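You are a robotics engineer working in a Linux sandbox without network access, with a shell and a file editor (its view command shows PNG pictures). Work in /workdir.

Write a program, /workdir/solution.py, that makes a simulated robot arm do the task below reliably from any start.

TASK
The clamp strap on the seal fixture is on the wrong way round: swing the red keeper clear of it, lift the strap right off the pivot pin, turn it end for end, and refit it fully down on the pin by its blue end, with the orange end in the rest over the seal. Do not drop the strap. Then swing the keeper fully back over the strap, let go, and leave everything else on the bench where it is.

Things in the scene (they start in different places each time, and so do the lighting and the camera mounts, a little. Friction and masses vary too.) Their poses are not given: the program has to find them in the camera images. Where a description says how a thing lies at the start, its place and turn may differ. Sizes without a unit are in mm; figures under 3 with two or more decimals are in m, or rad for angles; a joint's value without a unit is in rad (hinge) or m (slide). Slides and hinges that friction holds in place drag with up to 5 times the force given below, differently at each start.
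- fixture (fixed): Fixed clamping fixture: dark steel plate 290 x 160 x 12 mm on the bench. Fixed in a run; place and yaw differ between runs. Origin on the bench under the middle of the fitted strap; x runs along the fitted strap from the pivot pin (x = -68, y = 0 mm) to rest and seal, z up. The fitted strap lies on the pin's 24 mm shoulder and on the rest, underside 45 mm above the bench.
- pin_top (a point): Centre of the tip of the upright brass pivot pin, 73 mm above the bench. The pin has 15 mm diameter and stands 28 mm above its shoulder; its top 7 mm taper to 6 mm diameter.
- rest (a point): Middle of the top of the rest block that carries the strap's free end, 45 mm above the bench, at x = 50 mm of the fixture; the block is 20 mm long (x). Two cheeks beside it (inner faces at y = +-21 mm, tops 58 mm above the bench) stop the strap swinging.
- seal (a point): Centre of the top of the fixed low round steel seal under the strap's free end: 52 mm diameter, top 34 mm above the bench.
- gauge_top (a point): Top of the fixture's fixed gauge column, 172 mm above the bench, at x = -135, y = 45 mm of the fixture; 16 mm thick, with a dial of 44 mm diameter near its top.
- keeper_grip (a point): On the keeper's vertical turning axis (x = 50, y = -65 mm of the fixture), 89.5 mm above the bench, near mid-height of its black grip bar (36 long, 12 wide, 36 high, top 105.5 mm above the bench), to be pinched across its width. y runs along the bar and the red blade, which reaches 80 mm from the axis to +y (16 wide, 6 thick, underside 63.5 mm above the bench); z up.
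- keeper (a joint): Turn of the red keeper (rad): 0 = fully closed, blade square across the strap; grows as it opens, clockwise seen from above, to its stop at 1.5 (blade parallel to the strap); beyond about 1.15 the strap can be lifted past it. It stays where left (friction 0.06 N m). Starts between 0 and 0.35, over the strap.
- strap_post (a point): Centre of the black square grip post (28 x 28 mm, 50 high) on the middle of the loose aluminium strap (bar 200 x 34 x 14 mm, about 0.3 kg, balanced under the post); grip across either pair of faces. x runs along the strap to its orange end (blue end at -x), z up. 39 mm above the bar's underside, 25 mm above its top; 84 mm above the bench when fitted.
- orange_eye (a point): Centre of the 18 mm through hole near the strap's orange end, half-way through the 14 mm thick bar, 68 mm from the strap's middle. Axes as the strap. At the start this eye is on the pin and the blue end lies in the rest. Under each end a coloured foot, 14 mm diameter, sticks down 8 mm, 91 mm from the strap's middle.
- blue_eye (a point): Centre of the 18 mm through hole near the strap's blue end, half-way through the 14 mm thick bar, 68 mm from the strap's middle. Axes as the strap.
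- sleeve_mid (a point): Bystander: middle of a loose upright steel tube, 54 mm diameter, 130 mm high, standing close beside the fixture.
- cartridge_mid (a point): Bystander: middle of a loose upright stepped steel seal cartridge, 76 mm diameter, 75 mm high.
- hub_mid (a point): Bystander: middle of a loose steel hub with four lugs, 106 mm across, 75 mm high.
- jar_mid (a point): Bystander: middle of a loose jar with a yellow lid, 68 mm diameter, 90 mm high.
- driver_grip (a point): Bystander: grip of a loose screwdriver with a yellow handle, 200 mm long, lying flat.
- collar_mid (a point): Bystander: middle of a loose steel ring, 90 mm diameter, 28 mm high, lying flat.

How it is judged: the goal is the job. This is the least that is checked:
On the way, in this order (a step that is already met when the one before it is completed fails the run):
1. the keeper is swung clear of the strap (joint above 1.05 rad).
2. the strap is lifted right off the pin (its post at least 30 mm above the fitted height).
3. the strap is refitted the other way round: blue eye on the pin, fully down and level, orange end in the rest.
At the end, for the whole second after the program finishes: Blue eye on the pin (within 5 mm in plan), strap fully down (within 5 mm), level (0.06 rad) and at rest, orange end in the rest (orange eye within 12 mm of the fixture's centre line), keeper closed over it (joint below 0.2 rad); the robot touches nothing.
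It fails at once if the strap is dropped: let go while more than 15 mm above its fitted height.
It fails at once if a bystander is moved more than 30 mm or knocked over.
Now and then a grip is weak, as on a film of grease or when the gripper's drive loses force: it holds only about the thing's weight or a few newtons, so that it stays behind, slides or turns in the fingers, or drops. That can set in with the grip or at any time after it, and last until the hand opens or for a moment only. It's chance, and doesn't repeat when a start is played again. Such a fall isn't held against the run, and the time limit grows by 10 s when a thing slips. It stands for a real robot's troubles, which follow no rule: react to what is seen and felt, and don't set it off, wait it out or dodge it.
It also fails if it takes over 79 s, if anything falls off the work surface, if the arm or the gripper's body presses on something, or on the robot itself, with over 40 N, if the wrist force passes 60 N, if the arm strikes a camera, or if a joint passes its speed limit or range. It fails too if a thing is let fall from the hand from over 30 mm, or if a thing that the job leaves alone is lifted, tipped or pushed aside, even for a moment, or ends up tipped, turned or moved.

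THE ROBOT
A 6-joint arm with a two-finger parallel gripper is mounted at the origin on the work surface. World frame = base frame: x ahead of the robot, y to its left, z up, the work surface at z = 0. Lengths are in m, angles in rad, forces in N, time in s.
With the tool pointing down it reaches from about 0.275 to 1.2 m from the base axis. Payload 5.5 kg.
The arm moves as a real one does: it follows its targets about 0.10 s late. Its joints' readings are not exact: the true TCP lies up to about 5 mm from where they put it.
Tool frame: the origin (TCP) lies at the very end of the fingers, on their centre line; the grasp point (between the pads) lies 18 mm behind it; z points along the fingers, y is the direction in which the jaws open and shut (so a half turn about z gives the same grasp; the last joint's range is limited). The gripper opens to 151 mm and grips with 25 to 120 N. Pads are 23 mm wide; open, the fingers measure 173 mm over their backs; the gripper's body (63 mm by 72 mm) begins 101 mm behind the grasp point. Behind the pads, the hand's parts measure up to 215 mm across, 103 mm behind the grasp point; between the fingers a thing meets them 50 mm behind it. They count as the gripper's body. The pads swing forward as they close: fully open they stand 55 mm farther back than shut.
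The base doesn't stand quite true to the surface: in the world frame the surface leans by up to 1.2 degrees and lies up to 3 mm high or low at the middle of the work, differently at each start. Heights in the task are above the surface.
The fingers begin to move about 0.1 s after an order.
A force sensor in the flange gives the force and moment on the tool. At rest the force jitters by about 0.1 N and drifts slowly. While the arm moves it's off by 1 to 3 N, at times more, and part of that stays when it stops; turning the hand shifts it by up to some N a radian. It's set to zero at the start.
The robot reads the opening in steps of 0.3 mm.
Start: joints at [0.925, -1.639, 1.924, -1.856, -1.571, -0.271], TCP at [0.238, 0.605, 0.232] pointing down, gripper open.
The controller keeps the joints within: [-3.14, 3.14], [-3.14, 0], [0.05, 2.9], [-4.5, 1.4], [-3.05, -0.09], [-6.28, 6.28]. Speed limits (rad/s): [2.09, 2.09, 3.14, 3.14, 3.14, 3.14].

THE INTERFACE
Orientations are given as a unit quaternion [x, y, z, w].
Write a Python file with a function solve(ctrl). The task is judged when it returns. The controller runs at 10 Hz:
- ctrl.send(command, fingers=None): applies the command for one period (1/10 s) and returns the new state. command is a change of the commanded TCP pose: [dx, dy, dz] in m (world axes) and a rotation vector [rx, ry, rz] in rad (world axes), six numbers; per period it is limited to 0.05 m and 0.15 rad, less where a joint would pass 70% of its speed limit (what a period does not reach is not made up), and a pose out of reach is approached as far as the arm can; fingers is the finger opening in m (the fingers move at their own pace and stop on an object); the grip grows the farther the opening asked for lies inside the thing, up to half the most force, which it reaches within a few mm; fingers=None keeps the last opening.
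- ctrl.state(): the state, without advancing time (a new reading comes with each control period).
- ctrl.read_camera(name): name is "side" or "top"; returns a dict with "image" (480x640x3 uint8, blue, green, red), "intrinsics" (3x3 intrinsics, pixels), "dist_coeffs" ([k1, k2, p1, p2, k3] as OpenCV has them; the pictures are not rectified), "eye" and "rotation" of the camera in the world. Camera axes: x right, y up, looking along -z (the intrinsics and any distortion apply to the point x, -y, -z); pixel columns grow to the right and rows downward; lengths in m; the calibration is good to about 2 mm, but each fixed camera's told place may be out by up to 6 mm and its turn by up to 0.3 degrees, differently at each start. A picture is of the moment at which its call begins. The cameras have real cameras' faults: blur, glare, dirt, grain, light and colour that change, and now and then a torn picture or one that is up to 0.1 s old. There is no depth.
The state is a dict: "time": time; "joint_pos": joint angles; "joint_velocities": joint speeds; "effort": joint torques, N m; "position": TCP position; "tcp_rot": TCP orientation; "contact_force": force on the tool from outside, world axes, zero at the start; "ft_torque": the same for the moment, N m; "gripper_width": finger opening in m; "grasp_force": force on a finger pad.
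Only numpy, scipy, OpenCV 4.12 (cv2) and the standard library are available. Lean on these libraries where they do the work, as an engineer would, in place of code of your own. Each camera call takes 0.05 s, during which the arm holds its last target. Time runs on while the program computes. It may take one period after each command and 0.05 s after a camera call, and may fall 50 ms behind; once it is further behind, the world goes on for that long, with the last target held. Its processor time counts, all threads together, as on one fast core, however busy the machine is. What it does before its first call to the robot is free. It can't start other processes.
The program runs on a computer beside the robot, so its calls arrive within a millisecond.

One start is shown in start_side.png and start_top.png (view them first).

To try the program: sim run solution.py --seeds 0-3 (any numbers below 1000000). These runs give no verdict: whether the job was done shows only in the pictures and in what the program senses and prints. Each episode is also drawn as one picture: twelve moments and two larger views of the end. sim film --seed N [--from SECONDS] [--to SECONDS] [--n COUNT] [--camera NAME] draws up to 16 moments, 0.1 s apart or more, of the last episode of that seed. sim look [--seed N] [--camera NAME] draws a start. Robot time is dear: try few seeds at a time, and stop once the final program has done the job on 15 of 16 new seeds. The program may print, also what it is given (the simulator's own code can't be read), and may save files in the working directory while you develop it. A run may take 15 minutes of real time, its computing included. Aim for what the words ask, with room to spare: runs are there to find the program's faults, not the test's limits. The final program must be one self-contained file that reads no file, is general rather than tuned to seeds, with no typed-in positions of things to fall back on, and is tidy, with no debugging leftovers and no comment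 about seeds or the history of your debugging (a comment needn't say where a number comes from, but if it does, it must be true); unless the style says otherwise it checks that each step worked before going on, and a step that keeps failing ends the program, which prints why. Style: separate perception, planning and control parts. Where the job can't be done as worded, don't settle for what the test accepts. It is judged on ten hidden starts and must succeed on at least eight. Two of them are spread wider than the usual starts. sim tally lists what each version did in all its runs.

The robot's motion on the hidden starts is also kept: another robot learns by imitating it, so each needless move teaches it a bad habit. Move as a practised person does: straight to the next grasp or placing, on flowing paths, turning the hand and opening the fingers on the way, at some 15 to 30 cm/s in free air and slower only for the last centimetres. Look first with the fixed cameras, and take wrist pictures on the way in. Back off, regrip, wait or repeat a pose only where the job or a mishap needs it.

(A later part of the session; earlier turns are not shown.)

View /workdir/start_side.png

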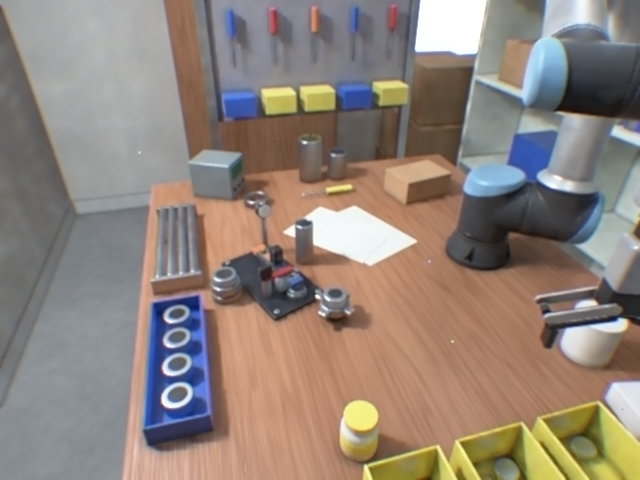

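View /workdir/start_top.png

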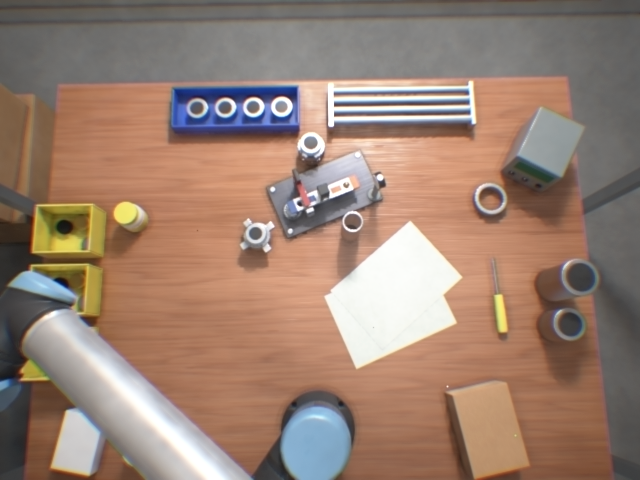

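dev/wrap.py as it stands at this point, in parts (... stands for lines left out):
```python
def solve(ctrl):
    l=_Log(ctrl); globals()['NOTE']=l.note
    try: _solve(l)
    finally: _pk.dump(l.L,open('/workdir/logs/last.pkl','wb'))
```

```bash
cd /workdir; python3 - <<'E'
import pickle,numpy as np
from scipy.spatial.transform import Rotation as R
s=[e[3] for e in pickle.load(open('logs/3.pkl','rb')) if e[0]=='s'][100]
d=[.1807,0,0,.17415,.11985,.11655];a=[0,-.6127,-.57155,0,0,0];al=[np.pi/2,0,0,np.pi/2,-np.pi/2,0]
T=np.eye(4)
for i,q in enumerate(s['joint_pos']):
    A=np.eye(4);A[:3,:3]=(R.from_rotvec([0,0,q])*R.from_rotvec([al[i],0,0])).as_matrix();A[:3,3]=[a[i]*np.cos(q),a[i]*np.sin(q),d[i]];T=T@A;print(T[:3,3].round(3))
print(s['position'])
E
cat > solution.py <<'E'
"""Turns the clamp strap on the seal fixture end for end and closes the keeper over it.

The fixed cameras give the fixture's pose to within some millimetres. Turning the keeper with a
yielding hand then gives its axis, and so the pin, in the arm's own coordinates. The pad force is
watched while the strap is carried, and the side camera checks how it sits before it is refitted.

Parts: geometry, perception (Sight), planning (plain functions), control (Arm) and the job (Job).
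"""
import cv2
import numpy as np
from scipy import fft, ndimage
from scipy.spatial import distance
from scipy.spatial.transform import Rotation

cv2.setNumThreads(1)


class Failure(Exception):
    """The job cannot go on."""


class WeakGrip(Exception):
    """The pads still touch the strap but no longer hold it firmly."""


class StrapLost(Exception):
    """There is nothing between the pads."""


# ----------------------------------------------------------------------------------------------
# Geometry
# ----------------------------------------------------------------------------------------------
MM = 1e-3
X, Y, UP = np.eye(3)

# Fixture frame
PIN = np.array([-68, 0, 45]) * MM
STRAP_SEAT = np.array([0, 0, 45]) * MM
KEEPER_AXIS = np.array([50, -65, 0]) * MM
GAUGE = np.array([-135, 45, 0]) * MM
KEEPER_OPEN, KEEPER_SHUT = 1.42, -0.015          # shut is lightly against the stop
KEEPER_WIDTH = 12 * MM

# Strap frame: origin under the middle of the bar, x towards the orange end
BAR_MIDDLE = 7 * MM * UP
POST = 39 * MM * UP
POST_WIDTH = 28 * MM
STRAP_MASS_HEIGHT = 15 * MM

PAD_WIDTH = 23 * MM

# Typical colours (blue, green, red)
WOOD, PLATE, STEEL, ALU = (85, 120, 170), (60, 58, 58), (150, 150, 150), (190, 190, 195)
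BLACK, RED, ORANGE, BLUE = (45, 45, 48), (65, 60, 175), (65, 125, 225), (155, 90, 65)
BRASS, WHITE = (60, 100, 125), (200, 205, 205)


def turn(angle, axis=UP):
    return Rotation.from_rotvec(angle * axis)


def wrap(angle, period=2 * np.pi):
    return (angle + period / 2) % period - period / 2


def bearing(vector):
    return np.arctan2(vector[1], vector[0])


class Pose:
    """A rigid placing: position p and rotation r."""

    def __init__(self, p=(0, 0, 0), r=None):
        self.p = np.array(p, float)
        self.r = Rotation.identity() if r is None else r

    def __call__(self, points):
        return self.r.apply(points) + self.p

    def __mul__(self, other):
        return Pose(self(other.p), self.r * other.r)

    def inv(self):
        return Pose(-self.r.inv().apply(self.p), self.r.inv())

    def moved(self, shift):
        return Pose(self.p + shift, self.r)

    def turned(self, rotation, about):
        """Turned in its own axes about one of its own points."""
        return self * Pose(about, rotation) * Pose(-about)

    def axis(self, direction):
        return self.r.apply(direction)


def rectangle(x0, x1, y0, y1):
    return np.array([[x0, y0], [x1, y0], [x1, y1], [x0, y1]], float)


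def circle(x, y, diameter, corners=12):
    a = np.arange(corners) * 2 * np.pi / corners
    return np.c_[x + diameter / 2 * np.cos(a), y + diameter / 2 * np.sin(a)]


class Prism:
    """A convex upright prism, given in mm, with flat marks on top. Faces are (corners, normal, colour)."""

    def __init__(self, outline, z0, z1, colour, marks=()):
        def at(shape, z):
            return np.c_[shape, np.full(len(shape), z)] * MM
        self.low, self.high = low, high = at(outline, z0), at(outline, z1)
        self.faces = [(low, -UP, 0.4 * np.array(colour))]
        for i in range(len(outline)):
            normal = np.cross(low[i] - low[i - 1], UP)
            self.faces.append((np.array([low[i - 1], low[i], high[i], high[i - 1]]),
                               normal / np.linalg.norm(normal), 0.6 * np.array(colour)))
        self.faces.append((high, UP, colour))
        self.faces += [(at(shape, z1), UP, tint) for shape, tint in marks]

    def skin(self, spacing=4 * MM):
        """Points along the prism's rim, in layers from its foot to its top."""
        rim = np.vstack([np.linspace(a, b, int(np.linalg.norm(b - a) / spacing) + 2)
                         for a, b in zip(self.low, np.roll(self.low, 1, 0))])
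        height = self.high[0, 2] - self.low[0, 2]
        return np.vstack([rim + z * UP for z in np.linspace(0, height, int(height / spacing) + 2)])


class Body:
    """A rigid group of prisms, laid out as arrays for quick drawing."""

    def __init__(self, prisms):
        faces = [face for prism in prisms for face in prism.faces]
        self.prisms = prisms
        self.points = np.vstack([face[0] for face in faces])
        self.ends = np.cumsum([0] + [len(face[0]) for face in faces])
        self.normals = np.array([face[1] for face in faces])
        self.colours = np.array([face[2] for face in faces], float)
        self.owner = np.repeat(np.arange(len(prisms)), [len(prism.faces) for prism in prisms])
        self.bases = np.array([prism.low[0, 2] for prism in prisms])
        self.centres = np.array([(prism.low + prism.high).mean(0) / 2 for prism in prisms])


FIXTURE = Body([
    Prism(rectangle(-155, 135, -95, 65), 0, 12, PLATE),
    *(Prism(circle(x, y, 15, 8), 12, 15, WHITE) for x, y in ((121, 50), (121, -80), (-141, -80))),   # bolts
    Prism(circle(-135, 45, 36), 12, 20, STEEL), Prism(circle(-135, 45, 16, 6), 20, 128, STEEL),      # gauge
    Prism(circle(-68, 0, 24, 8), 12, 45, PLATE), Prism(circle(-68, 0, 13, 8), 59, 70, BRASS),        # pin
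    Prism(circle(91, 0, 52), 12, 34, STEEL),                                                         # seal
    Prism(rectangle(40, 60, -31, 31), 12, 45, STEEL),                                                # rest
    Prism(rectangle(40, 60, 21, 31), 45, 58, ALU), Prism(rectangle(40, 60, -31, -21), 45, 58, ALU),  # cheeks
    Prism(circle(50, -65, 20, 8), 12, 45, STEEL), Prism(circle(50, -65, 20, 8), 45, 63, STEEL)])     # column
DIAL = Prism(circle(-135, 45, 50), 125, 172, STEEL)
KEEPER = Body([Prism(rectangle(-8, 8, -8, 80), 63.5, 69.5, RED),
               Prism(rectangle(-6, 6, -18, 18), 69.5, 105.5, BLACK)])
STRAP = Body([
    Prism(rectangle(-82, 82, -17, 17), 0, 14, ALU,
          [(rectangle(22, 52, -9, 9), ORANGE), (rectangle(-52, -22, -9, 9), BLUE),
           (circle(68, 0, 18, 8), PLATE), (circle(-68, 0, 18, 8), PLATE)]),
    Prism(rectangle(82, 100, -17, 17), 0, 14, ORANGE), Prism(circle(91, 0, 14, 6), -8, 0, ORANGE),
    Prism(rectangle(-100, -82, -17, 17), 0, 14, BLUE), Prism(circle(-91, 0, 14, 6), -8, 0, BLUE),
    Prism(rectangle(-14, 14, -14, 14), 14, 64, BLACK)])
HAND = Body([Prism(rectangle(-12, 12, -32, 32), -45, 0, BLACK),      # boxes round the nearly shut hand,
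             Prism(rectangle(-20, 20, -55, 55), -119, -45, BLACK),   # in the tool frame
             Prism(rectangle(-40, 40, -50, 50), -400, -119, BLACK)])


def keeper_pose(fixture, angle):
    return fixture * Pose(KEEPER_AXIS, turn(-angle))


def seated_strap(fixture, orange_on_pin):
    return fixture * Pose(STRAP_SEAT, turn(np.pi * orange_on_pin))


def separation(strap, other):
    """How far apart two poses of the strap put any of its corners."""
    return np.linalg.norm(strap(STRAP.points) - other(STRAP.points), axis=1).max()


# ----------------------------------------------------------------------------------------------
# Perception
# ----------------------------------------------------------------------------------------------
OPPONENT = np.array([[0.25, 0.45, 0.3], [-0.7, 0.0, 0.7], [0.5, -1.0, 0.5]], np.float32)


def blur(image, sigma):
    return cv2.GaussianBlur(image, (0, 0), sigma)


def detail(image, sigma=3.0):
    """Brightness, red against blue and purple against green, less their local means."""
    image = cv2.transform(image, OPPONENT)
    return image - blur(image, sigma)


class View:
    """A picture (the median of a few shots) with its camera model."""

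    def __init__(self, shots, eye_error):
        shot = shots[0]
        images = np.array([s["image"] for s in shots])
        self.image = np.sort(images, axis=0)[len(shots) // 2].astype(np.float32)
        self.matrix, self.distortion = np.array(shot["intrinsics"]), np.array(shot["dist_coeffs"])
        self.eye = shot["eye"] + eye_error
        self.axes = Rotation.from_quat(shot["rotation"]).as_matrix() * [1, -1, -1]

    def project(self, points):
        local = (points - self.eye) @ self.axes
        x, y = local[..., 0] / local[..., 2], local[..., 1] / local[..., 2]
        k1, k2, p1, p2, k3 = self.distortion
        r2 = x * x + y * y
        gain = 1 + r2 * (k1 + r2 * (k2 + r2 * k3))
        bent = np.stack([x * gain + 2 * p1 * x * y + p2 * (r2 + 2 * x * x),
                         y * gain + 2 * p2 * x * y + p1 * (r2 + 2 * y * y)], -1)
        return bent * np.diag(self.matrix)[:2] + self.matrix[:2, 2]

    def plan(self, grid, z):
        """The picture resampled on a level plane at height z."""
        pixels = self.project(np.dstack([*grid, np.full_like(grid[0], z)])).astype(np.float32)
        return cv2.remap(blur(self.image, 0.7), pixels, None, cv2.INTER_LINEAR, borderMode=cv2.BORDER_REPLICATE)


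def polygons(scene, eye, project):
    """The faces of a scene [(body, pose)] that look at the eye, hindmost first, as (number, pixels)."""
    found, first = [], 0
    for body, pose in scene:
        pixels, local_eye = project(pose(body.points)), pose.inv()(eye)
        facing = ((local_eye - body.points[body.ends[:-1]]) * body.normals).sum(1) > 0
        layer = np.round(abs(local_eye[2] - body.bases), 3)
        far = np.linalg.norm(body.centres - local_eye, axis=1)
        for i in np.flatnonzero(facing):
            k = body.owner[i]
            found.append((-layer[k], -far[k], first + i, pixels[body.ends[i]:body.ends[i + 1]]))
        first += len(body.normals)
    return [face[2:] for face in sorted(found, key=lambda face: face[:3])]


def paint(canvas, faces, colour_of):
    for number, pixels in faces:
        cv2.fillConvexPoly(canvas, np.rint(pixels * 16).astype(np.int32), colour_of(number), cv2.LINE_8, 4)
    return canvas


def start_scene(place, values):
    yaw, lean_x, lean_y, keeper = values
    fixture = Pose(place, Rotation.from_rotvec([lean_x, lean_y, 0]) * turn(yaw))
    return [(FIXTURE, fixture), (KEEPER, keeper_pose(fixture, keeper)), (STRAP, seated_strap(fixture, True))]


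class FixtureSearch:
    """Finds the fixture's rough place and yaw by correlating plan views with turned drawings of it."""
    CELL, SIZE, ANGLES = 5 * MM, 256, np.radians(np.arange(0, 360, 5))
    LEVELS = (12 * MM, 59 * MM)          # tops of plate and strap
    KEEPER_GUESS = 0.17

    def __init__(self):
        steps = np.arange(self.SIZE) * self.CELL
        self.grid = np.meshgrid(steps, steps - steps.mean())
        self.spectra = [self.template(angle) for angle in self.ANGLES]

    def template(self, angle, half=48, fine=4):
        scene = start_scene((0, 0, 0), (angle, 0, 0, self.KEEPER_GUESS))
        faces = polygons(scene, 100 * UP, lambda p: (p[:, :2] / self.CELL + half + 0.5) * fine - 0.5)
        colours = np.vstack([body.colours for body, _ in scene]).tolist()
        canvas = paint(np.full((2 * half * fine, 2 * half * fine, 3), WOOD, np.float32), faces, colours.__getitem__)
        image = detail(blur(cv2.resize(canvas, (2 * half, 2 * half), interpolation=cv2.INTER_AREA), 0.8))
        x, y = np.array(np.meshgrid(*[np.arange(-half, half)] * 2)) * self.CELL
        along, across = x * np.cos(angle) + y * np.sin(angle), y * np.cos(angle) - x * np.sin(angle)
        raised = ((abs(along) < 115 * MM) & (abs(across) < 35 * MM))[..., None]
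        layers = np.zeros((self.SIZE, self.SIZE, 6), np.float32)
        layers[:2 * half, :2 * half] = np.dstack([image * ~raised, image * raised])
        return np.conj(fft.rfft2(np.roll(layers, (-half, -half), (0, 1)), axes=(0, 1)))

    def candidates(self, views, count=3):
        """The best few distinct (x, y, yaw)."""
        layers = 0
        for view in views:
            planes = [detail(view.plan(self.grid, z)) for z in self.LEVELS]
            power = [blur((plane * plane).sum(2), 6)[..., None] + 1e-3 for plane in planes]
            layers = layers + np.dstack([p / np.sqrt(e + 0.2 * e.mean()) for p, e in zip(planes, power)])
        spectrum = fft.rfft2(layers, axes=(0, 1))
        scores = np.array([fft.irfft2(np.einsum("ijk,ijk->ij", spectrum, s)) for s in self.spectra])
        found = []
        for _ in range(count):
            a, row, col = np.unravel_index(scores.argmax(), scores.shape)
            found.append((self.grid[0][row, col], self.grid[1][row, col], self.ANGLES[a]))
            near = abs(wrap(self.ANGLES - self.ANGLES[a])) < 0.4
            scores[near, max(row - 6, 0):row + 7, max(col - 6, 0):col + 7] = 0
        return found


class Comparison:
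    """Draws scenes into a window of one view and compares the drawings with the picture.

    Faces take their colours from the picture, so mainly the shapes have to agree. What lies behind
    the scene comes from a picture of the empty bench or, without one, from the scene's surroundings.
    """
    FINE, SOFTNESS = 3, 0.8

    def __init__(self, view, scene, margin=12, shift=(0, 0), hand=None, empty=None):
        self.view, self.empty = view, empty
        self.shift = np.array(shift, float)          # pixels by which the told calibration is out
        pixels = np.vstack([view.project(pose(body.points)) for body, pose in scene]) + self.shift
        limit = np.array(view.image.shape[1::-1])
        self.low = np.clip(pixels.min(0) - margin, 0, limit - 32).astype(int)
        high = np.clip(pixels.max(0) + margin, self.low + 32, limit).astype(int)
        self.window = np.s_[self.low[1]:high[1], self.low[0]:high[0]]
        self.image = view.image[self.window]
        self.size = self.image.shape[1::-1]
        self.large = cv2.resize(self.image, None, fx=self.FINE, fy=self.FINE, interpolation=cv2.INTER_CUBIC)
        self.seen = detail(self.image)
        self.colours = self.nominal = np.vstack([body.colours for body, _ in scene])
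        self.painted = ((np.ptp(self.nominal, axis=1) > 20) | (self.nominal.max(1) <= max(BLACK)))[:, None]
        self.visible = ~self.cover([] if hand is None else [(HAND, hand)], 1)
        self.backdrop = np.float32(WOOD)
        if empty is not None:
            self.backdrop = empty[self.window]
            change = ((self.seen - detail(self.backdrop)) ** 2).sum(2)
            self.noise = 4 * np.median(change) + 0.15 * (self.seen ** 2).sum(2).mean() + 1
            self.unexplained = np.log1p(change / self.noise)

    def relight(self, old):
        """An earlier picture from the same camera, brought to the present light."""
        levels = np.arange(10, 91, 10)
        then, now = (np.percentile(p[self.visible], levels, axis=0) for p in (old[self.window], self.image))
        gain = (now.std(0).mean() + 1) / (then.std(0).mean() + 1)
        return ((old - then.mean(0)) * gain + now.mean(0)).astype(np.float32)

    def faces(self, scene):
        return polygons(scene, self.view.eye,
                        lambda p: (self.view.project(p) + self.shift - self.low + 0.5) * self.FINE - 0.5)

    def cover(self, scene, grow):
        """Mask of the pixels on the scene or up to grow pixels from it."""
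        mask = paint(np.zeros(self.large.shape[:2], np.uint8), self.faces(scene), lambda _: 255)
        mask = cv2.resize(mask, self.size, interpolation=cv2.INTER_AREA)
        return cv2.dilate(mask, np.ones((2 * grow + 1, 2 * grow + 1))) > 0

    def picture(self, scene):
        colours = np.c_[self.colours, np.full(len(self.colours), 255)].tolist()
        canvas = paint(np.zeros((*self.large.shape[:2], 4), np.uint8), self.faces(scene), colours.__getitem__)
        small = blur(cv2.resize(canvas, self.size, interpolation=cv2.INTER_AREA).astype(np.float32), self.SOFTNESS)
        return small[..., :3] + self.backdrop * (1 - small[..., 3:] / 255)

    def draw(self, scene):
        return detail(self.picture(scene))

    def slide(self, scene, reach=6):
        """Shifts the drawing by whole pixels to where it matches best; returns the correlation."""
        score = cv2.matchTemplate(self.seen, self.draw(scene)[reach:-reach, reach:-reach], cv2.TM_CCORR_NORMED)
        _, best, _, where = cv2.minMaxLoc(score)
        self.shift += np.array(where) - reach
        return best

    def recolour(self, scene, trust=0.0):
        """Takes the faces' colours from the picture; painted faces keep a share (trust) of their own."""
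        count = len(self.nominal)
        labels = paint(np.full(self.large.shape[:2], 255, np.uint8), self.faces(scene), int)
        drawn = labels < 255
        numbers, samples = labels[drawn], self.large[drawn]
        area = np.bincount(numbers, minlength=count)[:, None]
        sums = np.stack([np.bincount(numbers, samples[:, c], count) for c in range(3)], 1)
        gain, level = np.polyfit(self.nominal.ravel(), (sums / np.maximum(area, 1)).ravel(), 1,
                                 w=np.repeat(area ** 0.25, 3) + 1e-3)
        known = max(gain, 0.2) * self.nominal + level
        self.colours = (sums + 20 * known) / (area + 20)
        self.colours += trust * self.painted * (known - self.colours)
        if self.empty is None:
            outside = (~self.cover(scene, 1)).astype(np.float32)
            self.backdrop = blur(self.image * outside[..., None], 2.5) / (blur(outside, 2.5)[..., None] + 1e-6)

    def evidence(self, scene):
        """How much better the scene explains the picture than the empty bench does. Parts may be hidden."""
        self.recolour(scene, 0.5)
        misfit = np.log1p(((self.seen - self.draw(scene)) ** 2).sum(2) / self.noise)
        return np.maximum(self.unexplained - misfit, -0.7)[self.visible].sum()

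    def linearise(self, build, values, steps):
        """Robustly weighted residual, and its Jacobian with respect to the values and the pixel shift."""
        scene = build(values)
        self.recolour(scene)
        used = self.cover(scene, 2) & self.visible
        drawn = self.draw(scene)
        columns = [(self.draw(build(values + d)) - self.draw(build(values - d)))[used] / (2 * d.sum())
                   for d in np.diag(steps)]
        columns += [-np.gradient(drawn, axis=axis)[used] for axis in (1, 0)]
        error = (self.seen - drawn)[used]
        power = (error * error).sum(1)
        weight = 1 / np.sqrt(10 * (power + 2 * np.median(np.r_[power, 0]) + 1))[:, None]
        return (error * weight).ravel(), np.stack([(column * weight).ravel() for column in columns], 1)


def fit(comparisons, build, start, spread, steps, rounds, free_shift=False):
    """Gauss-Newton fit of a scene's values, held to their start by Gaussian priors of the given spread."""
    n, values = len(start), np.array(start, float)
    precision = 1 / np.r_[spread, [30 if free_shift else 1e-4] * 2 * len(comparisons)] ** 2
    for _ in range(rounds):
        normal, slope = np.diag(precision), np.zeros(len(precision))
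        slope[:n] = precision[:n] * (start - values)
        for i, comparison in enumerate(comparisons):
            error, jacobian = comparison.linearise(build, values, steps)
            used = np.r_[:n, n + 2 * i, n + 2 * i + 1]
            normal[np.ix_(used, used)] += jacobian.T @ jacobian
            slope[used] += jacobian.T @ error
        step = 1.5 * np.linalg.solve(normal, slope)          # the refitted colours absorb part of each step
        values += step[:n]
        for comparison, change in zip(comparisons, step[n:].reshape(-1, 2)):
            comparison.shift += change
    return values


def triangulate(comparisons, seat):
    """The move of the drawn strap seat that best explains the cameras' pixel shifts."""
    height_spread, shift_spread = 3.5 * MM, 1.7
    rows, wanted = [UP / height_spread], [(STRAP_SEAT[2] - seat[2]) / height_spread]
    for c in comparisons:
        slopes = (c.view.project(seat + np.eye(3) * MM) - c.view.project(seat)).T / MM
        rows += list(slopes / shift_spread)
        wanted += list(c.shift / shift_spread)
    return np.linalg.lstsq(np.array(rows), np.array(wanted), rcond=None)[0]


def end_pairs(comparisons, centre, count=8):
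    """Likely places of the strap's orange and blue ends: newly coloured spots a strap's length apart."""
    reach = np.arange(-260, 261, 5) * MM
    cells = centre + np.stack(np.meshgrid(reach, reach, np.arange(8, 150, 7) * MM), -1)
    warmth = 0
    for c, weight in zip(comparisons, (1.0, 0.6)):
        change = np.linalg.norm(detail(blur(c.image - c.backdrop, 1.0), 12), axis=2)
        warm = detail(blur(c.image, 1.0), 8)[..., 1] * np.minimum(change / (5 * np.median(change) + 1), 1)
        pixels = (c.view.project(cells.reshape(len(reach), -1, 3)) + c.shift - c.low).astype(np.float32)
        sampled = cv2.remap(np.tanh(warm / (6 * warm.std())), pixels, None, cv2.INTER_LINEAR)
        warmth = warmth + weight * sampled.reshape(cells.shape[:3])
    ends = []
    for score in (warmth, -warmth):
        peaks = (score == ndimage.maximum_filter(score, (5, 5, 3))) & (score > 0.15)
        ends.append((cells[peaks], score[peaks] - 1.5 * cells[peaks][:, 2]))          # things fall low
    (orange, orange_score), (blue, blue_score) = ends
    score = orange_score[:, None] + blue_score - ((distance.cdist(orange, blue) - 182 * MM) / (24 * MM)) ** 2
    score[np.minimum(orange[:, None, 2], blue[:, 2]) > 80 * MM] = -np.inf
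    pairs = []
    for i, j in zip(*np.unravel_index(np.argsort(-score, axis=None)[:400], score.shape)):
        pair = np.array([orange[i], blue[j]])
        if len(pairs) < count and all(abs(pair - other).max() > 15 * MM for other in pairs):
            pairs.append(pair)
    return pairs


def bystanders(views, fixture):
    """The sleeve, the cartridge and the hub as prisms in the world, found by their round tops."""
    cell = 2.5 * MM
    reach = np.arange(-120, 121) * cell
    grid = np.meshgrid(fixture.p[0] + reach, fixture.p[1] + reach)
    local = fixture.inv()(np.c_[grid[0].ravel(), grid[1].ravel(), np.zeros(grid[0].size)]).reshape(*grid[0].shape, 3)
    free = (abs(local[..., 0] + 10 * MM) > 160 * MM) | (abs(local[..., 1] + 15 * MM) > 95 * MM)
    offsets = (np.arange(-13, 14) + 1j * np.arange(-13, 14)[:, None]) * cell
    ring = np.exp(2j * np.angle(offsets)) * (abs(abs(offsets) - 24 * MM) < 7 * MM)
    found = []
    for height, diameter, count in ((130, 58, 1), (75, 90, 2)):
        score = np.inf
        for view in views:
            grey = view.plan(grid, fixture.p[2] + height * MM).mean(2)
            edge = (np.gradient(grey, axis=1) + 1j * np.gradient(grey, axis=0)) ** 2
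            edge /= abs(edge) + 0.5 * abs(edge).mean()
            roundness = cv2.filter2D(edge.real, -1, ring.real) + cv2.filter2D(edge.imag, -1, ring.imag)
            score = np.minimum(score, ndimage.maximum_filter(roundness, 3))
        for _ in range(count):
            best = np.argmax(blur(score, 1.0) * free)
            x, y = grid[0].flat[best], grid[1].flat[best]
            free &= np.hypot(grid[0] - x, grid[1] - y) > 55 * MM
            found.append(Prism(circle(x / MM, y / MM, diameter, 24), 0, height + 3, STEEL))
    return found


class Sight:
    """What the two fixed cameras tell, in the arm's frame as far as that is known."""
    CAMERAS = ("top", "side")
    STRAP_STEPS = np.array([1.5 * MM, 1.5 * MM, 1.5 * MM, 0.06, 0.02, 0.02])

    def __init__(self, ctrl):
        self.ctrl, self.search = ctrl, FixtureSearch()
        self.fixture = None          # taken as level
        self.lean = None             # the fixture as seen, relative to that
        self.eye_error = np.zeros(3)
        self.shift, self.first, self.first_parts = {}, {}, []

    def view(self, camera, shots=1):
        return View([self.ctrl.read_camera(camera) for _ in range(shots)], self.eye_error)

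    def survey(self):
        """Locates the fixture. Returns the keeper's angle, or None if nothing looks like the fixture."""
        views = [self.view(camera, 3) for camera in self.CAMERAS]
        trials = []
        for x, y, yaw in self.search.candidates(views):
            place, values = np.array([x, y, 0]), np.array([yaw, 0, 0, self.search.KEEPER_GUESS])
            scene = start_scene(place, values)
            comparisons = [Comparison(view, scene) for view in views]
            trials.append((sum(c.slide(scene) for c in comparisons), place, values, comparisons))
        match, place, values, comparisons = max(trials, key=lambda trial: trial[0])
        if match < 0.4:
            return None
        for rounds in (3, 4):
            values = fit(comparisons, lambda v: start_scene(place, v), values, [1, 0.01, 0.01, 0.3],
                         [0.015, 0.02, 0.02, 0.04], rounds, free_shift=True)
            seat = place + STRAP_SEAT
            move = triangulate(comparisons, seat)
            for c in comparisons:
                c.shift -= c.view.project(seat + move) - c.view.project(seat)
            place = place + move
        (_, seen), *parts = start_scene(place, values)
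        self.fixture = Pose(seen(STRAP_SEAT + POST) - STRAP_SEAT - POST, turn(values[0]))
        self.lean = self.fixture.inv() * seen
        self.first_parts = [(body, self.fixture.inv() * pose) for body, pose in parts]
        for camera, c in zip(self.CAMERAS, comparisons):
            self.shift[camera], self.first[camera] = c.shift, c.view.image
        return values[3]

    def correct(self, move):
        """Takes over a correction of the fixture's place that the arm has felt."""
        self.fixture = self.fixture.moved(move)
        self.eye_error = self.eye_error + move

    def parts(self, keeper, strap):
        return [(KEEPER, keeper_pose(self.fixture * self.lean, keeper)), (STRAP, strap)]

    def empty_bench(self, camera, view, parts, hand=None):
        """The view as it would be without strap and keeper: the first picture, patched with a drawing."""
        scene = [(FIXTURE, self.fixture * self.lean)] + parts
        c = Comparison(view, scene, 12, self.shift[camera], hand)
        empty = c.relight(self.first[camera])
        c.recolour(scene)
        c.backdrop = c.image
        old, drawn = empty[c.window], c.picture(scene[:1])
        hidden = c.cover([(body, self.fixture * pose) for body, pose in self.first_parts], 2)
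        misfit = [blur((detail(c.image - picture) ** 2).sum(2), 2) for picture in (drawn, old)]
        patch = hidden | (c.cover(scene[:1], 0) & (misfit[0] < misfit[1]))
        old += blur(patch.astype(np.float32), 0.8)[..., None] * (drawn - old)
        return empty

    def side_look(self, parts, hand):
        view = self.view("side")
        return Comparison(view, parts, 18, self.shift["side"], hand, self.empty_bench("side", view, parts, hand))

    def refine(self, comparisons, keeper, strap, about, spread, rounds):
        """Fits those of the strap's moves and turns (in its own axes) whose spread is not zero."""
        free = np.flatnonzero(spread)

        def nudged(values):
            change = values @ np.eye(6)[free]
            return (strap * Pose(change[:3])).turned(Rotation.from_rotvec(change[3:]), about)
        return nudged(fit(comparisons, lambda v: self.parts(keeper, nudged(v)), np.zeros(len(free)),
                          np.array(spread)[free], self.STRAP_STEPS[free], rounds))

    def held_strap(self, keeper, expected, hand, doubtful):
        """The strap between the pads, where it may have slid down or rolled about the jaws' axis.

        Unless the grip is in doubt, the expected pose stands until another fits clearly better.
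        """
        c = self.side_look(self.parts(keeper, expected), hand)

        def evidence(strap):
            return c.evidence(self.parts(keeper, strap))
        rolls = np.arange(-3, 4) * 0.2 if doubtful else (-0.25, 0, 0.25)
        guesses = [expected.moved(-drop * UP).turned(turn(roll, X), POST)
                   for drop in np.arange(-6 * doubtful, 25, 6) * MM for roll in rolls]
        best = self.refine([c], keeper, max(guesses, key=evidence), POST,
                           [0, (3 if doubtful else 1) * MM, 6 * MM, 0.15, 0, 0], 6 if doubtful else 2)
        NOTE('held', (expected.inv()*best).p*1e3, (expected.inv()*best).r.as_rotvec(), evidence(best), evidence(expected), doubtful) #DEV
        return best if evidence(best) > (1.05 if doubtful else 1.3) * evidence(expected) else expected

    def confirms(self, keeper, strap, hand):
        """Whether the side camera shows the strap at this pose rather than nowhere or displaced."""
        c = self.side_look(self.parts(keeper, strap), hand)
        others = [strap.moved(height * MM * UP) for height in (10, 20, 28)]
        others += [strap.turned(turn(pitch, Y), end * MM * X) for pitch, end in ((0.15, 68), (-0.15, -68))]
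        here, *elsewhere = (c.evidence(self.parts(keeper, pose)) for pose in [strap] + others)
        absent = c.evidence(self.parts(keeper, strap)[:1])
        NOTE('confirm', here, elsewhere, absent, (c.cover([(STRAP, strap)], 0) & c.visible).sum()) #DEV
        return here > max(elsewhere) and here - absent > 0.1 * (c.cover([(STRAP, strap)], 0) & c.visible).sum()

    def final_state(self, strap, hand):
        """PLACEHOLDER"""

    def loose_strap(self, keeper):
        """Searches both pictures for the strap, lying any way. Returns it (or None) and the bystanders."""
        views = {camera: self.view(camera, 3) for camera in self.CAMERAS}
        seats = [seated_strap(self.fixture, way) for way in (True, False)]
        no_strap = self.parts(keeper, None)[:1]
        empty = {camera: self.empty_bench(camera, view, no_strap) for camera, view in views.items()}

        def compare(strap, margin):
            return [Comparison(view, self.parts(keeper, strap), margin, self.shift[camera], empty=empty[camera])
                    for camera, view in views.items()]

        def evidence(strap):
            return sum(c.evidence(self.parts(keeper, strap)) for c in wide)

        def rolled(strap, count):
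            return [strap.turned(turn(roll, X), BAR_MIDDLE) for roll in np.arange(count) * 2 * np.pi / count]

        def best_of(guesses, rounds):
            return max((self.refine(compare(strap, 12), keeper, strap, BAR_MIDDLE, 6 * self.STRAP_STEPS, rounds)
                        for strap in sorted(guesses, key=evidence)[-4:]), key=evidence)

        wide, guesses = compare(seats[0], 75), list(seats)
        for orange, blue in end_pairs(wide, self.fixture.p):
            along = Rotation.align_vectors([orange - blue, UP], [X, UP], [np.inf, 1])[0]
            guesses += rolled(Pose((orange + blue) / 2, along) * Pose(-BAR_MIDDLE), 10)
        best = best_of(guesses, 4)
        wide = compare(best, 25)
        turns = rolled(best, 24)
        best = best_of([max(turns[i:i + 3], key=evidence) for i in range(0, 24, 3)], 6)
        best = max(best, best * Pose(r=turn(np.pi)), key=evidence)
        area = sum(c.cover([(STRAP, best)], 0).sum() for c in wide)
        seen = evidence(best) - sum(c.evidence(no_strap) for c in wide) > 0.25 * area
        NOTE('loose', (self.fixture.inv()*best).p*1e3, (self.fixture.inv()*best).r.as_euler('ZYX',degrees=True), evidence(best), sum(c.evidence(no_strap) for c in wide), area) #DEV
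        self.dbg = wide, self.parts(keeper, best) #DEV
        return best if seen else None, bystanders(views.values(), self.fixture)


# ----------------------------------------------------------------------------------------------
# Planning
# ----------------------------------------------------------------------------------------------
SPEED, APPROACH_SPEED, TURN_RATE, RAMP = 0.30, 0.16, 1.4, 0.45

# Heights above the bench
KEEPER_GRASP = 82 * MM          # of the TCP on the keeper's bar
HOP = 126 * MM                  # of the TCP, to pass over post and keeper
OVER_SLEEVE = 152 * MM
OVER_GAUGE = 195 * MM
CARRY = 165 * MM                # of the strap's underside while it turns; its feet clear the sleeve

POST_GRASP = 27 * MM            # height of the TCP above the strap's underside
HOVER = 52 * MM                 # of the strap above its seat while it is aimed at the pin
PIN_LENGTH = 28 * MM
MAX_SKEW = np.radians(22)       # of the strap in the hand, for refitting it


def jaw_bearing(hand):
    return bearing(hand.axis(Y))


def keeper_angle(fixture, hand):
    """The keeper's angle when its bar lies flat between this hand's pads."""
    return wrap(bearing(fixture.axis(X)) - jaw_bearing(hand) - KEEPER_OPEN / 2, np.pi) + KEEPER_OPEN / 2


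def nearer_twin(grasp, hand):
    """The grasp or its half turn about the fingers, whichever the hand reaches with less turning."""
    return grasp * Pose(r=turn(np.pi * (grasp.axis(Y) @ hand.axis(Y) < 0)))


def keeper_grasp(fixture, angle):
    return keeper_pose(fixture, angle) * Pose(KEEPER_GRASP * UP, turn(np.pi / 2) * turn(np.pi, X))


def post_grasp(strap, skew=0.0, height=POST_GRASP + 18 * MM, depth=18 * MM):
    """Jaws along the strap, so that the pads fix its yaw and pitch. The fingers lean by skew from the post."""
    return strap * Pose(height * UP, turn(skew, X) * turn(np.pi / 2) * turn(np.pi, X)) * Pose(depth * UP)


def skew_of(grip):
    """Angle between post and fingers for a strap held at grip (its pose in the tool frame)."""
    post = grip.axis(UP)
    return np.arctan2(post[0], -post[2])


def wrist_is_free(hand):
    """Whether the wrist behind this tool pose keeps well away from the base's axis."""
    return np.linalg.norm(hand(-0.5 * UP)[:2]) > 0.3


def clearance(hand, points):
    local = hand.inv()(points)
    gaps = [np.maximum(box.low.min(0) - local, local - box.high.max(0)).max(1).min() for box in HAND.prisms]
    return min(gaps)


def loose_grasp(strap, fixture, keeper, standing):
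    """The best grasp on the post of a fallen strap that keeps the hand clear of everything, or None."""
    floor = np.stack(np.meshgrid(*[np.arange(-60, 61, 5) * MM] * 2, [0]), -1).reshape(-1, 3)
    floor += fixture.inv()(strap(POST)) * [1, 1, 0]
    plate = FIXTURE.prisms[0].high
    floor[:, 2] = plate[0, 2] * ((floor >= plate.min(0)) & (floor <= plate.max(0)))[:, :2].all(1)
    points = np.vstack([fixture(floor), strap(STRAP.prisms[0].skin())]
                       + [fixture(prism.skin()) for prism in FIXTURE.prisms + [DIAL]]
                       + [keeper_pose(fixture, keeper)(prism.skin()) for prism in KEEPER.prisms]
                       + [prism.skin() for prism in standing])
    best, least = None, np.inf
    for skew in np.radians(np.arange(-120, 121, 10)):
        for height in np.array([45, 51, 56]) * MM:
            for depth in np.array([18, 13, 9, 5]) * MM:
                hand = post_grasp(strap, skew, height, depth)
                tilt = np.arccos(np.clip(-hand.axis(UP)[2], -1, 1))
                if tilt > 0.75 or not wrist_is_free(hand * Pose(-0.2 * UP)):
                    continue
                gap = clearance(hand, points)
                cost = (0.5 * abs(skew) + (abs(skew) > MAX_SKEW) + 0.8 * tilt
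                        + 50 * (height - depth) - 200 * min(gap, 5 * MM))
                if gap > 2 * MM and cost < least:
                    best, least = hand, cost
    return best


class Stroke:
    """A smooth shift and turn. Strokes that overlap in time add up to a flowing path."""

    def __init__(self, shift=(0, 0, 0), spin=(0, 0, 0), start=0.0, speed=SPEED, rate=TURN_RATE):
        self.shift, self.spin, self.start = np.array(shift, float), np.array(spin, float), start
        cruise = max(np.linalg.norm(shift) / speed, np.linalg.norm(spin) / rate, 1e-4)
        self.ramp = min(RAMP, np.sqrt(cruise * RAMP))
        self.duration = max(cruise, self.ramp) + self.ramp

    @property
    def end(self):
        return self.start + self.duration

    def share(self, time):
        def run_up(t):
            x = np.clip(t / self.ramp, 0, 1)
            return self.ramp * (x ** 3 - x ** 4 / 2) + max(t - self.ramp, 0)
        span = self.duration - self.ramp
        return (run_up(time - self.start) - run_up(time - self.start - span)) / span


def crossing(here, goal, shift, start, last_joint):
    """Strokes that shift the hand and bring it to the goal's orientation, the last joint kept in range."""
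    yaw = wrap(jaw_bearing(goal) - jaw_bearing(here))
    if abs(yaw) > 2.8 and abs(last_joint - yaw) > abs(last_joint + yaw) or abs(last_joint - yaw) > 5.5:
        yaw -= 2 * np.pi * np.sign(yaw)
    tilt = (turn(-yaw) * goal.r * here.r.inv()).as_rotvec()
    return [Stroke(spin=tilt, start=start, rate=0.45), Stroke(shift, yaw * UP, start)]


def hop(here, goal, height, last_joint):
    """Back along the fingers to a height, across, and in along the fingers."""
    def back(hand):
        return hand.axis(UP) * max(height - hand.p[2], 0) / hand.axis(UP)[2]
    out, into = Stroke(back(here), speed=0.22), Stroke(-back(goal), speed=APPROACH_SPEED)
    across = crossing(here, goal, goal.p - here.p - out.shift - into.shift,
                      max(0.5 * out.duration, out.duration - 0.35), last_joint)
    into.start = max(max(stroke.end for stroke in across) - min(0.5 * into.duration, 0.38), out.end)
    return [out, *across, into]


def carry(here, goal, height, last_joint, off_pin):
    """Up to a height, round and across, and down. A strap that comes off the pin may turn early."""
    rise = max(height - here.p[2], 0)
    ease_off = Stroke(min(rise, PIN_LENGTH) * UP, speed=0.09)
    up = Stroke(rise * UP - ease_off.shift, start=0.62 * ease_off.duration, speed=0.22)
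    down = Stroke((goal.p[2] - here.p[2] - rise) * UP, speed=APPROACH_SPEED)
    across = crossing(here, goal, (goal.p - here.p) * [1, 1, 0],
                      up.start + (0.4 if off_pin else 0.9) * up.duration, last_joint)
    down.start = max(max(stroke.end for stroke in across) - (0.6 if off_pin else 0.3), up.end)
    return [ease_off, up, *across, down]


def entry_height(fixture, start, goal):
    """Height for the first approach: over the sleeve, and over the gauge if that is near the way."""
    way = np.linspace(start.p, goal.p, 50)
    near_gauge = np.linalg.norm((way - fixture(GAUGE))[:, :2], axis=1).min() < 100 * MM
    return fixture.p[2] + (OVER_GAUGE if near_gauge else OVER_SLEEVE)


# ----------------------------------------------------------------------------------------------
# Control
# ----------------------------------------------------------------------------------------------
PERIOD = 0.1
STIFFNESS = 12 / MM             # of arm and hand against a fixed thing, N/m
SENSOR_LEVER = 0.39             # from the force sensor to the pads
FIRM, TOUCHING = 45.0, 1.0      # pad forces on the strap's post


class Arm:
    """Moves the commanded tool pose, yielding to contact where asked."""

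    def __init__(self, ctrl):
        self.ctrl, self.state = ctrl, ctrl.state()
        self.target = self.previous = self.pose
        self.tare()

    @property
    def pose(self):
        return Pose(self.state["position"], Rotation.from_quat(self.state["tcp_rot"]))

    @property
    def pad_force(self):
        return self.state["grasp_force"]

    @property
    def opening(self):
        return self.state["gripper_width"]

    @property
    def last_joint(self):
        return self.state["joint_pos"][5]

    @property
    def moment(self):
        return self.state["ft_torque"] - self.moment_zero

    @property
    def force(self):
        """Force on the fingers. Its sideways part is taken from the moment, which drifts far less."""
        along = self.pose.axis(UP)
        axial = (self.state["contact_force"] - self.force_zero) @ along
        return axial * along + np.cross(self.moment, along) / SENSOR_LEVER

    def tare(self):
        self.force_zero, self.moment_zero = np.array(self.state["contact_force"]), np.array(self.state["ft_torque"])

    def step(self, pose=None, fingers=None):
        pose = pose or self.target
        change = np.r_[pose.p - self.target.p, (pose.r * self.target.r.inv()).as_rotvec()]
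        self.state = self.ctrl.send(change, fingers)
        self.previous, self.target = self.target, pose

    def give(self):
        """A step that relieves part of the contact force."""
        return np.clip(0.33 * self.force / STIFFNESS, -2.5 * MM, 2.5 * MM)

    def glide(self, strokes, fingers=None, watch=None):
        origin = self.target
        self.tare()
        for time in np.arange(PERIOD, max(stroke.end for stroke in strokes) + 0.7 * PERIOD, PERIOD):
            p, r = origin.p, origin.r
            for stroke in strokes:
                share = stroke.share(time)
                p, r = p + share * stroke.shift, Rotation.from_rotvec(share * stroke.spin) * r
            self.step(Pose(p, r), fingers)
            if watch:
                watch()

    def move_to(self, goal, **options):
        self.glide([Stroke(goal.p - self.target.p, (goal.r * self.target.r.inv()).as_rotvec(),
                           speed=APPROACH_SPEED, rate=0.6)], **options)

    def let_go(self, opening):
        self.step(fingers=opening)

    def pinch(self, width, squeeze, play):
        """Closes on a thing that may be up to play off centre, and centres the hand on it by feel."""
        opening = width + 2 * play
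        self.step(fingers=opening)
        self.tare()
        centred, settled = False, 0
        for _ in range(25):
            jaw, gap = self.target.axis(Y), self.opening - width
            push, move = self.force @ jaw, np.zeros(3)
            if gap < 0.5 * MM:
                move = self.give()
            elif abs(push) > 4 and not centred:
                move, centred = (np.sign(push) * gap / 2 + push / STIFFNESS) * jaw, True
            opening = opening - 2.5 * MM if opening > width else width - squeeze
            self.step(self.target.moved(move), opening)
            settled += self.opening < width
            if settled >= 2 and np.linalg.norm(self.force) < 9:
                break

    def swing(self, angle, axis, spread):
        """Turns the pinched keeper, following its axis. Stops if the bar prises the pads apart.

        The middle of the jaws stays on a line through the axis, so each reading is a linear equation
        for it. Returns the solution, for which the given axis and its spread serve as the prior.
        """
        stroke, origin = Stroke(spin=angle * UP, rate=1.15), self.target.r
        rows, wanted = list(np.eye(2) * 0.4 * MM / spread), list(axis[:2] * 0.4 * MM / spread)
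        for time in np.arange(PERIOD, stroke.end + 1.2 * PERIOD, PERIOD):
            rotation = turn(angle * stroke.share(time)) * origin
            place = axis + (rotation * self.target.r.inv()).apply(self.target.p - axis)
            self.step(Pose(place + self.give(), rotation))
            if self.opening > KEEPER_WIDTH + 2 * MM or np.linalg.norm(self.force) > 42:
                self.step()
                break
            jaw = self.pose.axis(Y)[:2]
            rows.append(jaw)
            wanted.append(jaw @ (self.previous.p + self.force / STIFFNESS)[:2])
            axis = np.r_[np.linalg.lstsq(np.array(rows), np.array(wanted), rcond=None)[0], axis[2]]
        return axis

    def lower(self, height, slow_from, watch):
        """Sinks to a little below a TCP height, yielding sideways. Returns whether something stopped it."""
        self.tare()
        while self.target.p[2] > height - 4 * MM:
            pace = np.clip(0.3 * (self.target.p[2] - height - slow_from) + 1 * MM, 1 * MM, 2.5 * MM)
            self.step(self.target.moved(self.give() * [1, 1, 0] - pace * UP))
            watch()
            if self.force[2] > 8:
                self.step(self.target.moved((self.pose.p[2] - self.target.p[2]) * UP))
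                return True
        return False

    def let_swing(self, axis, relief, watch):
        """Eases the grip until gravity has turned the held thing so far that its moment drops by relief."""
        self.step()
        still = []
        for _ in range(4):
            self.step(fingers=POST_WIDTH - 0.8 * MM)
            still.append(self.state["ft_torque"] @ axis)
        opening, change = POST_WIDTH - 0.8 * MM, 0.0
        for _ in range(70):
            opening += (0.035 if change > 0.2 * relief else 0.07) * max(self.pad_force, 2) * MM / 25
            self.step(fingers=opening)
            watch()
            change += 0.6 * (self.state["ft_torque"] @ axis - np.mean(still) - change)
            NOTE('ease', opening*1e3, self.pad_force, change, relief) #DEV
            if change > relief:
                break


# ----------------------------------------------------------------------------------------------
# The job
# ----------------------------------------------------------------------------------------------
class Job:
    TRIES = 5
    POST_OPENING, POST_SQUEEZE = 42 * MM, 6 * MM

    def __init__(self, ctrl):
        self.sight = Sight(ctrl)
        self.arm = Arm(ctrl)
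        self.home = self.arm.pose
        self.keeper = None           # its angle as last seen or felt
        self.axis_felt = False
        self.standing = []           # bystanders, looked for only after a fall
        self.grip = None             # the strap's pose in the tool frame
        self.grip_doubtful = False
        self.weak_readings = 0
        self.weight = 0.0

    @property
    def fixture(self):
        return self.sight.fixture

    @property
    def held(self):
        return self.arm.pose * self.grip

    def run(self):
        self.survey()
        strap = seated_strap(self.fixture, True)
        for _ in range(2):
            before = self.fixture
            self.turn_keeper(KEEPER_OPEN)
            self.refit(strap.moved(self.fixture.p - before.p))
            self.turn_keeper(KEEPER_SHUT)
            self.arm.glide([Stroke(65 * MM * UP, speed=0.22)])
            strap = seated_strap(self.fixture, False)
            if self.sight.confirms(self.keeper, strap, self.arm.pose):
                return
            strap = self.search()
            if self.seat_of(strap) is False:
                return
        raise Failure("the strap does not stay on its seat")

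    def survey(self):
        for _ in range(self.TRIES):
            self.keeper = self.sight.survey()
            if self.keeper is not None:
                NOTE('fix', self.fixture.p, bearing(self.fixture.axis(X)), self.keeper) #DEV
                return
        raise Failure("the fixture is not to be seen")

    def reach(self, grasp, opening, height=None):
        """Brings the open hand to a grasp: straight if it is all but there, else by way of a height."""
        arm = self.arm
        grasp = nearer_twin(grasp, arm.target)
        if np.linalg.norm((grasp.inv() * arm.target).p[:2]) < 10 * MM and grasp.axis(Y) @ arm.target.axis(Y) > 0.9:
            arm.move_to(grasp, fingers=opening)
        else:
            height = self.fixture.p[2] + HOP if height is None else height
            arm.glide(hop(arm.target, grasp, height, arm.last_joint), opening, self.watch_knocks)

    def watch_knocks(self):
        if np.linalg.norm(self.arm.force) > 30:
            self.arm.step(self.arm.pose)
            raise Failure("the hand has run into something")

    # Keeper

    def turn_keeper(self, goal):
        arm = self.arm
        for _ in range(self.TRIES):
            grasp, play = keeper_grasp(self.fixture, self.keeper), (3 if self.axis_felt else 11) * MM
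            far = np.linalg.norm(grasp.p - arm.target.p) > 0.2
            self.reach(grasp, KEEPER_WIDTH + 2 * play + 12 * MM,
                       entry_height(self.fixture, arm.target, grasp) if far else None)
            NOTE('pinch keeper') #DEV
            arm.pinch(KEEPER_WIDTH, 3 * MM, play)
            if arm.pad_force > 15:
                NOTE('swing') #DEV
                start = keeper_angle(self.fixture, arm.target)
                axis = arm.swing(start - goal, grasp.p, play / 2)
                lag = max(arm.opening - KEEPER_WIDTH, 0) / PAD_WIDTH
                self.keeper = keeper_angle(self.fixture, arm.pose) - np.sign(goal - start) * lag
                self.sight.correct(axis - grasp.p)
                self.axis_felt |= abs(self.keeper - start) > 0.5
                NOTE('axis', (axis - grasp.p) * 1e3, self.keeper) #DEV
            arm.let_go(self.POST_OPENING)
            if abs(self.keeper - goal) < 0.06:
                return
        raise Failure("the keeper does not turn")

    # Strap

    def seat_of(self, strap):
        """True or False for a strap that is down on the pin by its orange or its blue end, else None."""
        for orange_on_pin in (True, False):
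            if separation(strap, seated_strap(self.fixture, orange_on_pin)) < 9 * MM:
                return orange_on_pin
        return None

    def refit(self, strap):
        """Takes the strap from where it lies until it is seated by its blue end and let go."""
        for _ in range(self.TRIES):
            try:
                strap = self.move_strap(strap)
            except StrapLost:
                print("the strap has slipped out of the fingers")
                strap = self.find_again()
            if self.seat_of(strap) is False:
                return
        raise Failure("the strap keeps slipping")

    def move_strap(self, strap):
        """One try: pick, turn, seat and let go. If the grip weakens early, the strap is put back instead."""
        on_pin = self.seat_of(strap) is True
        goal = seated_strap(self.fixture, False)
        self.pick(seated_strap(self.fixture, True) if on_pin else strap, on_pin)
        try:
            if on_pin:
                self.bring_over(goal, True, self.watch_lift)
            else:
                self.lift_loose()
                self.bring_over(goal, False, self.watch_hold)
        except WeakGrip:
            print("the grip is weak: putting the strap back to take it afresh")
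            goal = seated_strap(self.fixture, True)
            self.come_back(goal)
        self.seat(goal)
        self.arm.let_go(self.POST_OPENING)
        return goal

    def pick(self, strap, on_pin):
        arm = self.arm
        grasp = post_grasp(strap) if on_pin else loose_grasp(strap, self.fixture, self.keeper, self.standing)
        if grasp is None:
            raise Failure("the strap lies where its post cannot be gripped without knocking something")
        far = np.linalg.norm(grasp.p - arm.target.p) > 0.2
        self.reach(grasp, self.POST_OPENING, self.fixture.p[2] + OVER_GAUGE if far else None)
        self.grip = arm.target.inv() * strap
        self.grip_doubtful, self.weak_readings = not on_pin, 0
        NOTE('pinch post', (strap.inv()*arm.target).p*1e3, np.degrees(skew_of(self.grip))) #DEV
        arm.pinch(POST_WIDTH, self.POST_SQUEEZE, (3 if on_pin else 5) * MM)
        self.watch_hold()

    def watch_hold(self):
        arm = self.arm
        if arm.pad_force < TOUCHING and arm.opening < POST_WIDTH - 1.5 * MM:
            raise StrapLost
        self.weak_readings = self.weak_readings + 1 if arm.pad_force < FIRM else 0
        self.grip_doubtful |= abs(arm.pad_force - 60) > 3.5

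    def watch_lift(self):
        """Gives up a weak grip for as long as putting the strap back is the shorter way."""
        self.watch_hold()
        self.watch_knocks()
        turned = (self.held.r * seated_strap(self.fixture, True).r.inv()).magnitude()
        if self.weak_readings >= (1 if turned < 0.05 else 2) and turned < 0.8:
            raise WeakGrip

    def hand_for(self, strap, above=0.0):
        return (strap * self.grip.inv()).moved(above * UP)

    def bring_over(self, goal, off_pin, watch):
        arm, over = self.arm, self.hand_for(goal, HOVER)
        NOTE('carry') #DEV
        height = over.p[2] + CARRY - STRAP_SEAT[2] - HOVER
        arm.glide(carry(arm.target, over, height, arm.last_joint, off_pin), watch=watch)

    def come_back(self, goal):
        """After a lift that was broken off: back to over the pin, unless the strap has hardly left it."""
        arm = self.arm
        for _ in range(2):
            arm.step()
            self.watch_hold()
        over = self.hand_for(goal, HOVER)
        if arm.target.p[2] > over.p[2]:
            arm.glide(carry(arm.target, over, arm.target.p[2], arm.last_joint, True), watch=self.watch_hold)

    def look_at_grip(self):
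        hand = self.arm.pose
        self.grip = hand.inv() * self.sight.held_strap(self.keeper, self.held, hand, self.grip_doubtful)

    def seat(self, goal):
        """Aims the held strap at the pin and lowers it until it is known to be fully down."""
        arm = self.arm
        for offset in np.array([0, 0, 4, -4, 8, -8]) * MM:
            if self.held.p[2] - goal.p[2] > PIN_LENGTH + 10 * MM:
                self.look_at_grip()
                if abs(skew_of(self.grip)) > MAX_SKEW + 0.1:
                    self.lift_loose()
                    self.bring_over(goal, False, self.watch_hold)
                    continue
                self.aim(goal.moved(offset * goal.axis(Y)))
            height = self.hand_for(goal).p[2]
            NOTE('lower') #DEV
            stopped = arm.lower(height, (9 if self.grip_doubtful else 3) * MM, self.watch_hold)
            NOTE('down', stopped, (arm.pose.p[2] - height) * 1e3) #DEV
            if stopped and arm.pose.p[2] - height < 4 * MM and not self.weak_readings:
                return
            if self.sight.confirms(self.keeper, goal, arm.pose):
                return
            print("the strap has not gone down on the pin: aiming again")
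            self.grip_doubtful = True
            arm.move_to(arm.target.moved((height + HOVER - arm.target.p[2]) * UP), watch=self.watch_hold)
        raise Failure("the strap does not go down on the pin")

    def aim(self, goal):
        """Brings the eye to just over the pin's tip, sideways first if the strap has shifted in the hand."""
        arm, ready = self.arm, self.hand_for(goal, PIN_LENGTH + (9 if self.grip_doubtful else 5) * MM)
        shift, spin = ready.p - arm.target.p, (ready.r * arm.target.r.inv()).as_rotvec()
        across = Stroke(shift * [1, 1, 0] + max(shift[2], 0) * UP, spin, speed=APPROACH_SPEED, rate=0.45)
        down = Stroke(min(shift[2], 0) * UP, start=max(across.end - 0.25, 0), speed=APPROACH_SPEED)
        arm.glide([across, down], watch=self.watch_hold)

    # After a fall

    def find_again(self):
        """Where the lost strap lies. One that was lost over the pin has usually come down on its seat."""
        arm = self.arm
        lost_at = self.held
        arm.let_go(self.POST_OPENING)
        for orange_on_pin in (True, False):
            seat = seated_strap(self.fixture, orange_on_pin)
            if separation(lost_at.moved((seat.p[2] - lost_at.p[2]) * UP), seat) < 9 * MM:
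                arm.step()
                if self.sight.confirms(self.keeper, seat, arm.pose):
                    return seat
        return self.search()

    def search(self):
        """Takes the arm out of the cameras' way and looks for the strap with both."""
        arm = self.arm
        aside = Pose(self.home.p, turn(jaw_bearing(arm.target) - jaw_bearing(self.home)) * self.home.r)
        arm.glide(hop(arm.target, aside, self.fixture.p[2] + OVER_GAUGE, arm.last_joint), watch=self.watch_knocks)
        for _ in range(2):
            strap, self.standing = self.sight.loose_strap(self.keeper)
            if strap is not None:
                return strap
        raise Failure("the strap is not to be seen")

    def lift_loose(self):
        """Lifts the strap clear of everything and, if it sits askew, lets it swing into line with the fingers."""
        arm = self.arm
        arm.step()
        before = arm.force_zero[2] if self.held.p[2] < self.fixture.p[2] + 90 * MM else None
        top = self.fixture.p[2] + CARRY + 50 * MM
        skew = skew_of(self.grip)
        level = Pose(np.r_[self.fixture.p[:2], top], turn(jaw_bearing(arm.target) - jaw_bearing(self.home)) * self.home.r)
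        if abs(skew) <= MAX_SKEW:
            arm.move_to(arm.target.moved((top - 20 * MM - arm.target.p[2]) * UP), watch=self.watch_hold)
            return
        outward = wrap(bearing(level.p) - bearing(np.sign(skew) * level.axis(X)))
        level.r = turn(outward - np.clip(outward, -1.4, 1.4)) * level.r
        axis = np.cross(UP, np.sign(skew) * level.axis(X))
        rest = np.radians(33)
        lean = np.clip(np.pi / 2 - abs(skew), 0, rest)
        arm.glide(carry(arm.target, Pose(level.p, turn(lean, axis) * level.r), top, arm.last_joint, False),
                  watch=self.watch_hold)
        arm.step(); arm.step()
        if before is not None:
            self.weight = np.clip(before - arm.state["contact_force"][2], 2.5, 5)
        pivot = self.grip.inv()(-10 * MM * UP)
        lever = pivot[2] - STRAP_MASS_HEIGHT
        NOTE('swing up', self.weight, lever, skew) #DEV
        arm.let_swing(axis, self.weight * lever * (np.sin(abs(skew) + lean) - np.sin(rest)), self.watch_hold)
        arm.move_to(Pose(arm.target.p, turn(rest, axis) * level.r), watch=self.watch_hold)
        arm.step()
        for _ in range(3):
            arm.step(fingers=POST_WIDTH - self.POST_SQUEEZE)
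        self.watch_hold()
        self.grip = self.grip.turned(turn(skew, self.grip.r.inv().apply(Y)), pivot).moved(6 * MM * UP)
        NOTE('new skew', skew_of(self.grip), self.grip.p*1e3) #DEV
        self.grip_doubtful = True


def solve(ctrl):
    try:
        Job(ctrl).run()
        print("done: the strap is on the pin by its blue end and the keeper is closed")
    except Failure as reason:
        print("stopped:", reason)
E
cp solution.py dev/src.py
cat > dev/wrap.py <<'E'

import pickle as _pk
np.set_printoptions(precision=2,suppress=True,linewidth=200,legacy='1.25')
class _Log:
    def __init__(s,c): s.c=c; s.L=[]; s.t=0; s.carry=None; s.done=False; s.since=None
    def state(s): return s.c.state()
    def send(s,cmd,fingers=None):
        r=s.c.send(cmd,s.inject(fingers)); s.t=r['time']; s.L.append(('s',np.array(cmd),fingers,r)); return r
    def inject(s,fingers):
        import json,os
        I=json.load(open('/workdir/dev/inject.json'))
        if not I or s.carry is None or s.done or s.t<s.carry+I['t']: return fingers
        if s.since is None: s.since=0
        if s.since>=len(I['w']) or fingers is not None:
            s.done=True; return fingers if fingers is not None else .022
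        s.since+=1; return I['w'][s.since-1]*1e-3
    def read_camera(s,n):
        st=s.c.state(); r=s.c.read_camera(n); s.L.append(('c',n,r,st)); return r
    def note(s,*a):
        s.L.append(('n',*a))
        if a[0]=='carry' and s.carry is None: s.carry=s.t
        if len(a)>1 and a[0]!='ease': print('%.1f'%s.t,*[np.round(x,3) if not isinstance(x,str) else x for x in a])
_solve=solve
def solve(ctrl):
    l=_Log(ctrl); globals()['NOTE']=l.note
    try:
        _solve(l)
        print('g',' '.join(str(round(e[3]['grasp_force'])) for e in l.L if e[0]=='s' and e[3]['grasp_force']>0 and e[3]['gripper_width']>.02 and abs(e[3]['grasp_force']-60)>2))
    finally: _pk.dump(l.L,open('/workdir/logs/last.pkl','wb'))
E
echo '{}' > dev/inject.json
cat > dev/b.sh <<'E'
cat dev/src.py dev/wrap.py > dev/dev.py; grep -v '#DEV' dev/src.py > solution.py
E
bash dev/b.sh; bash dev/go.sh dev/dev.py 21 14; python3 dev/show.py 21 3 99
```

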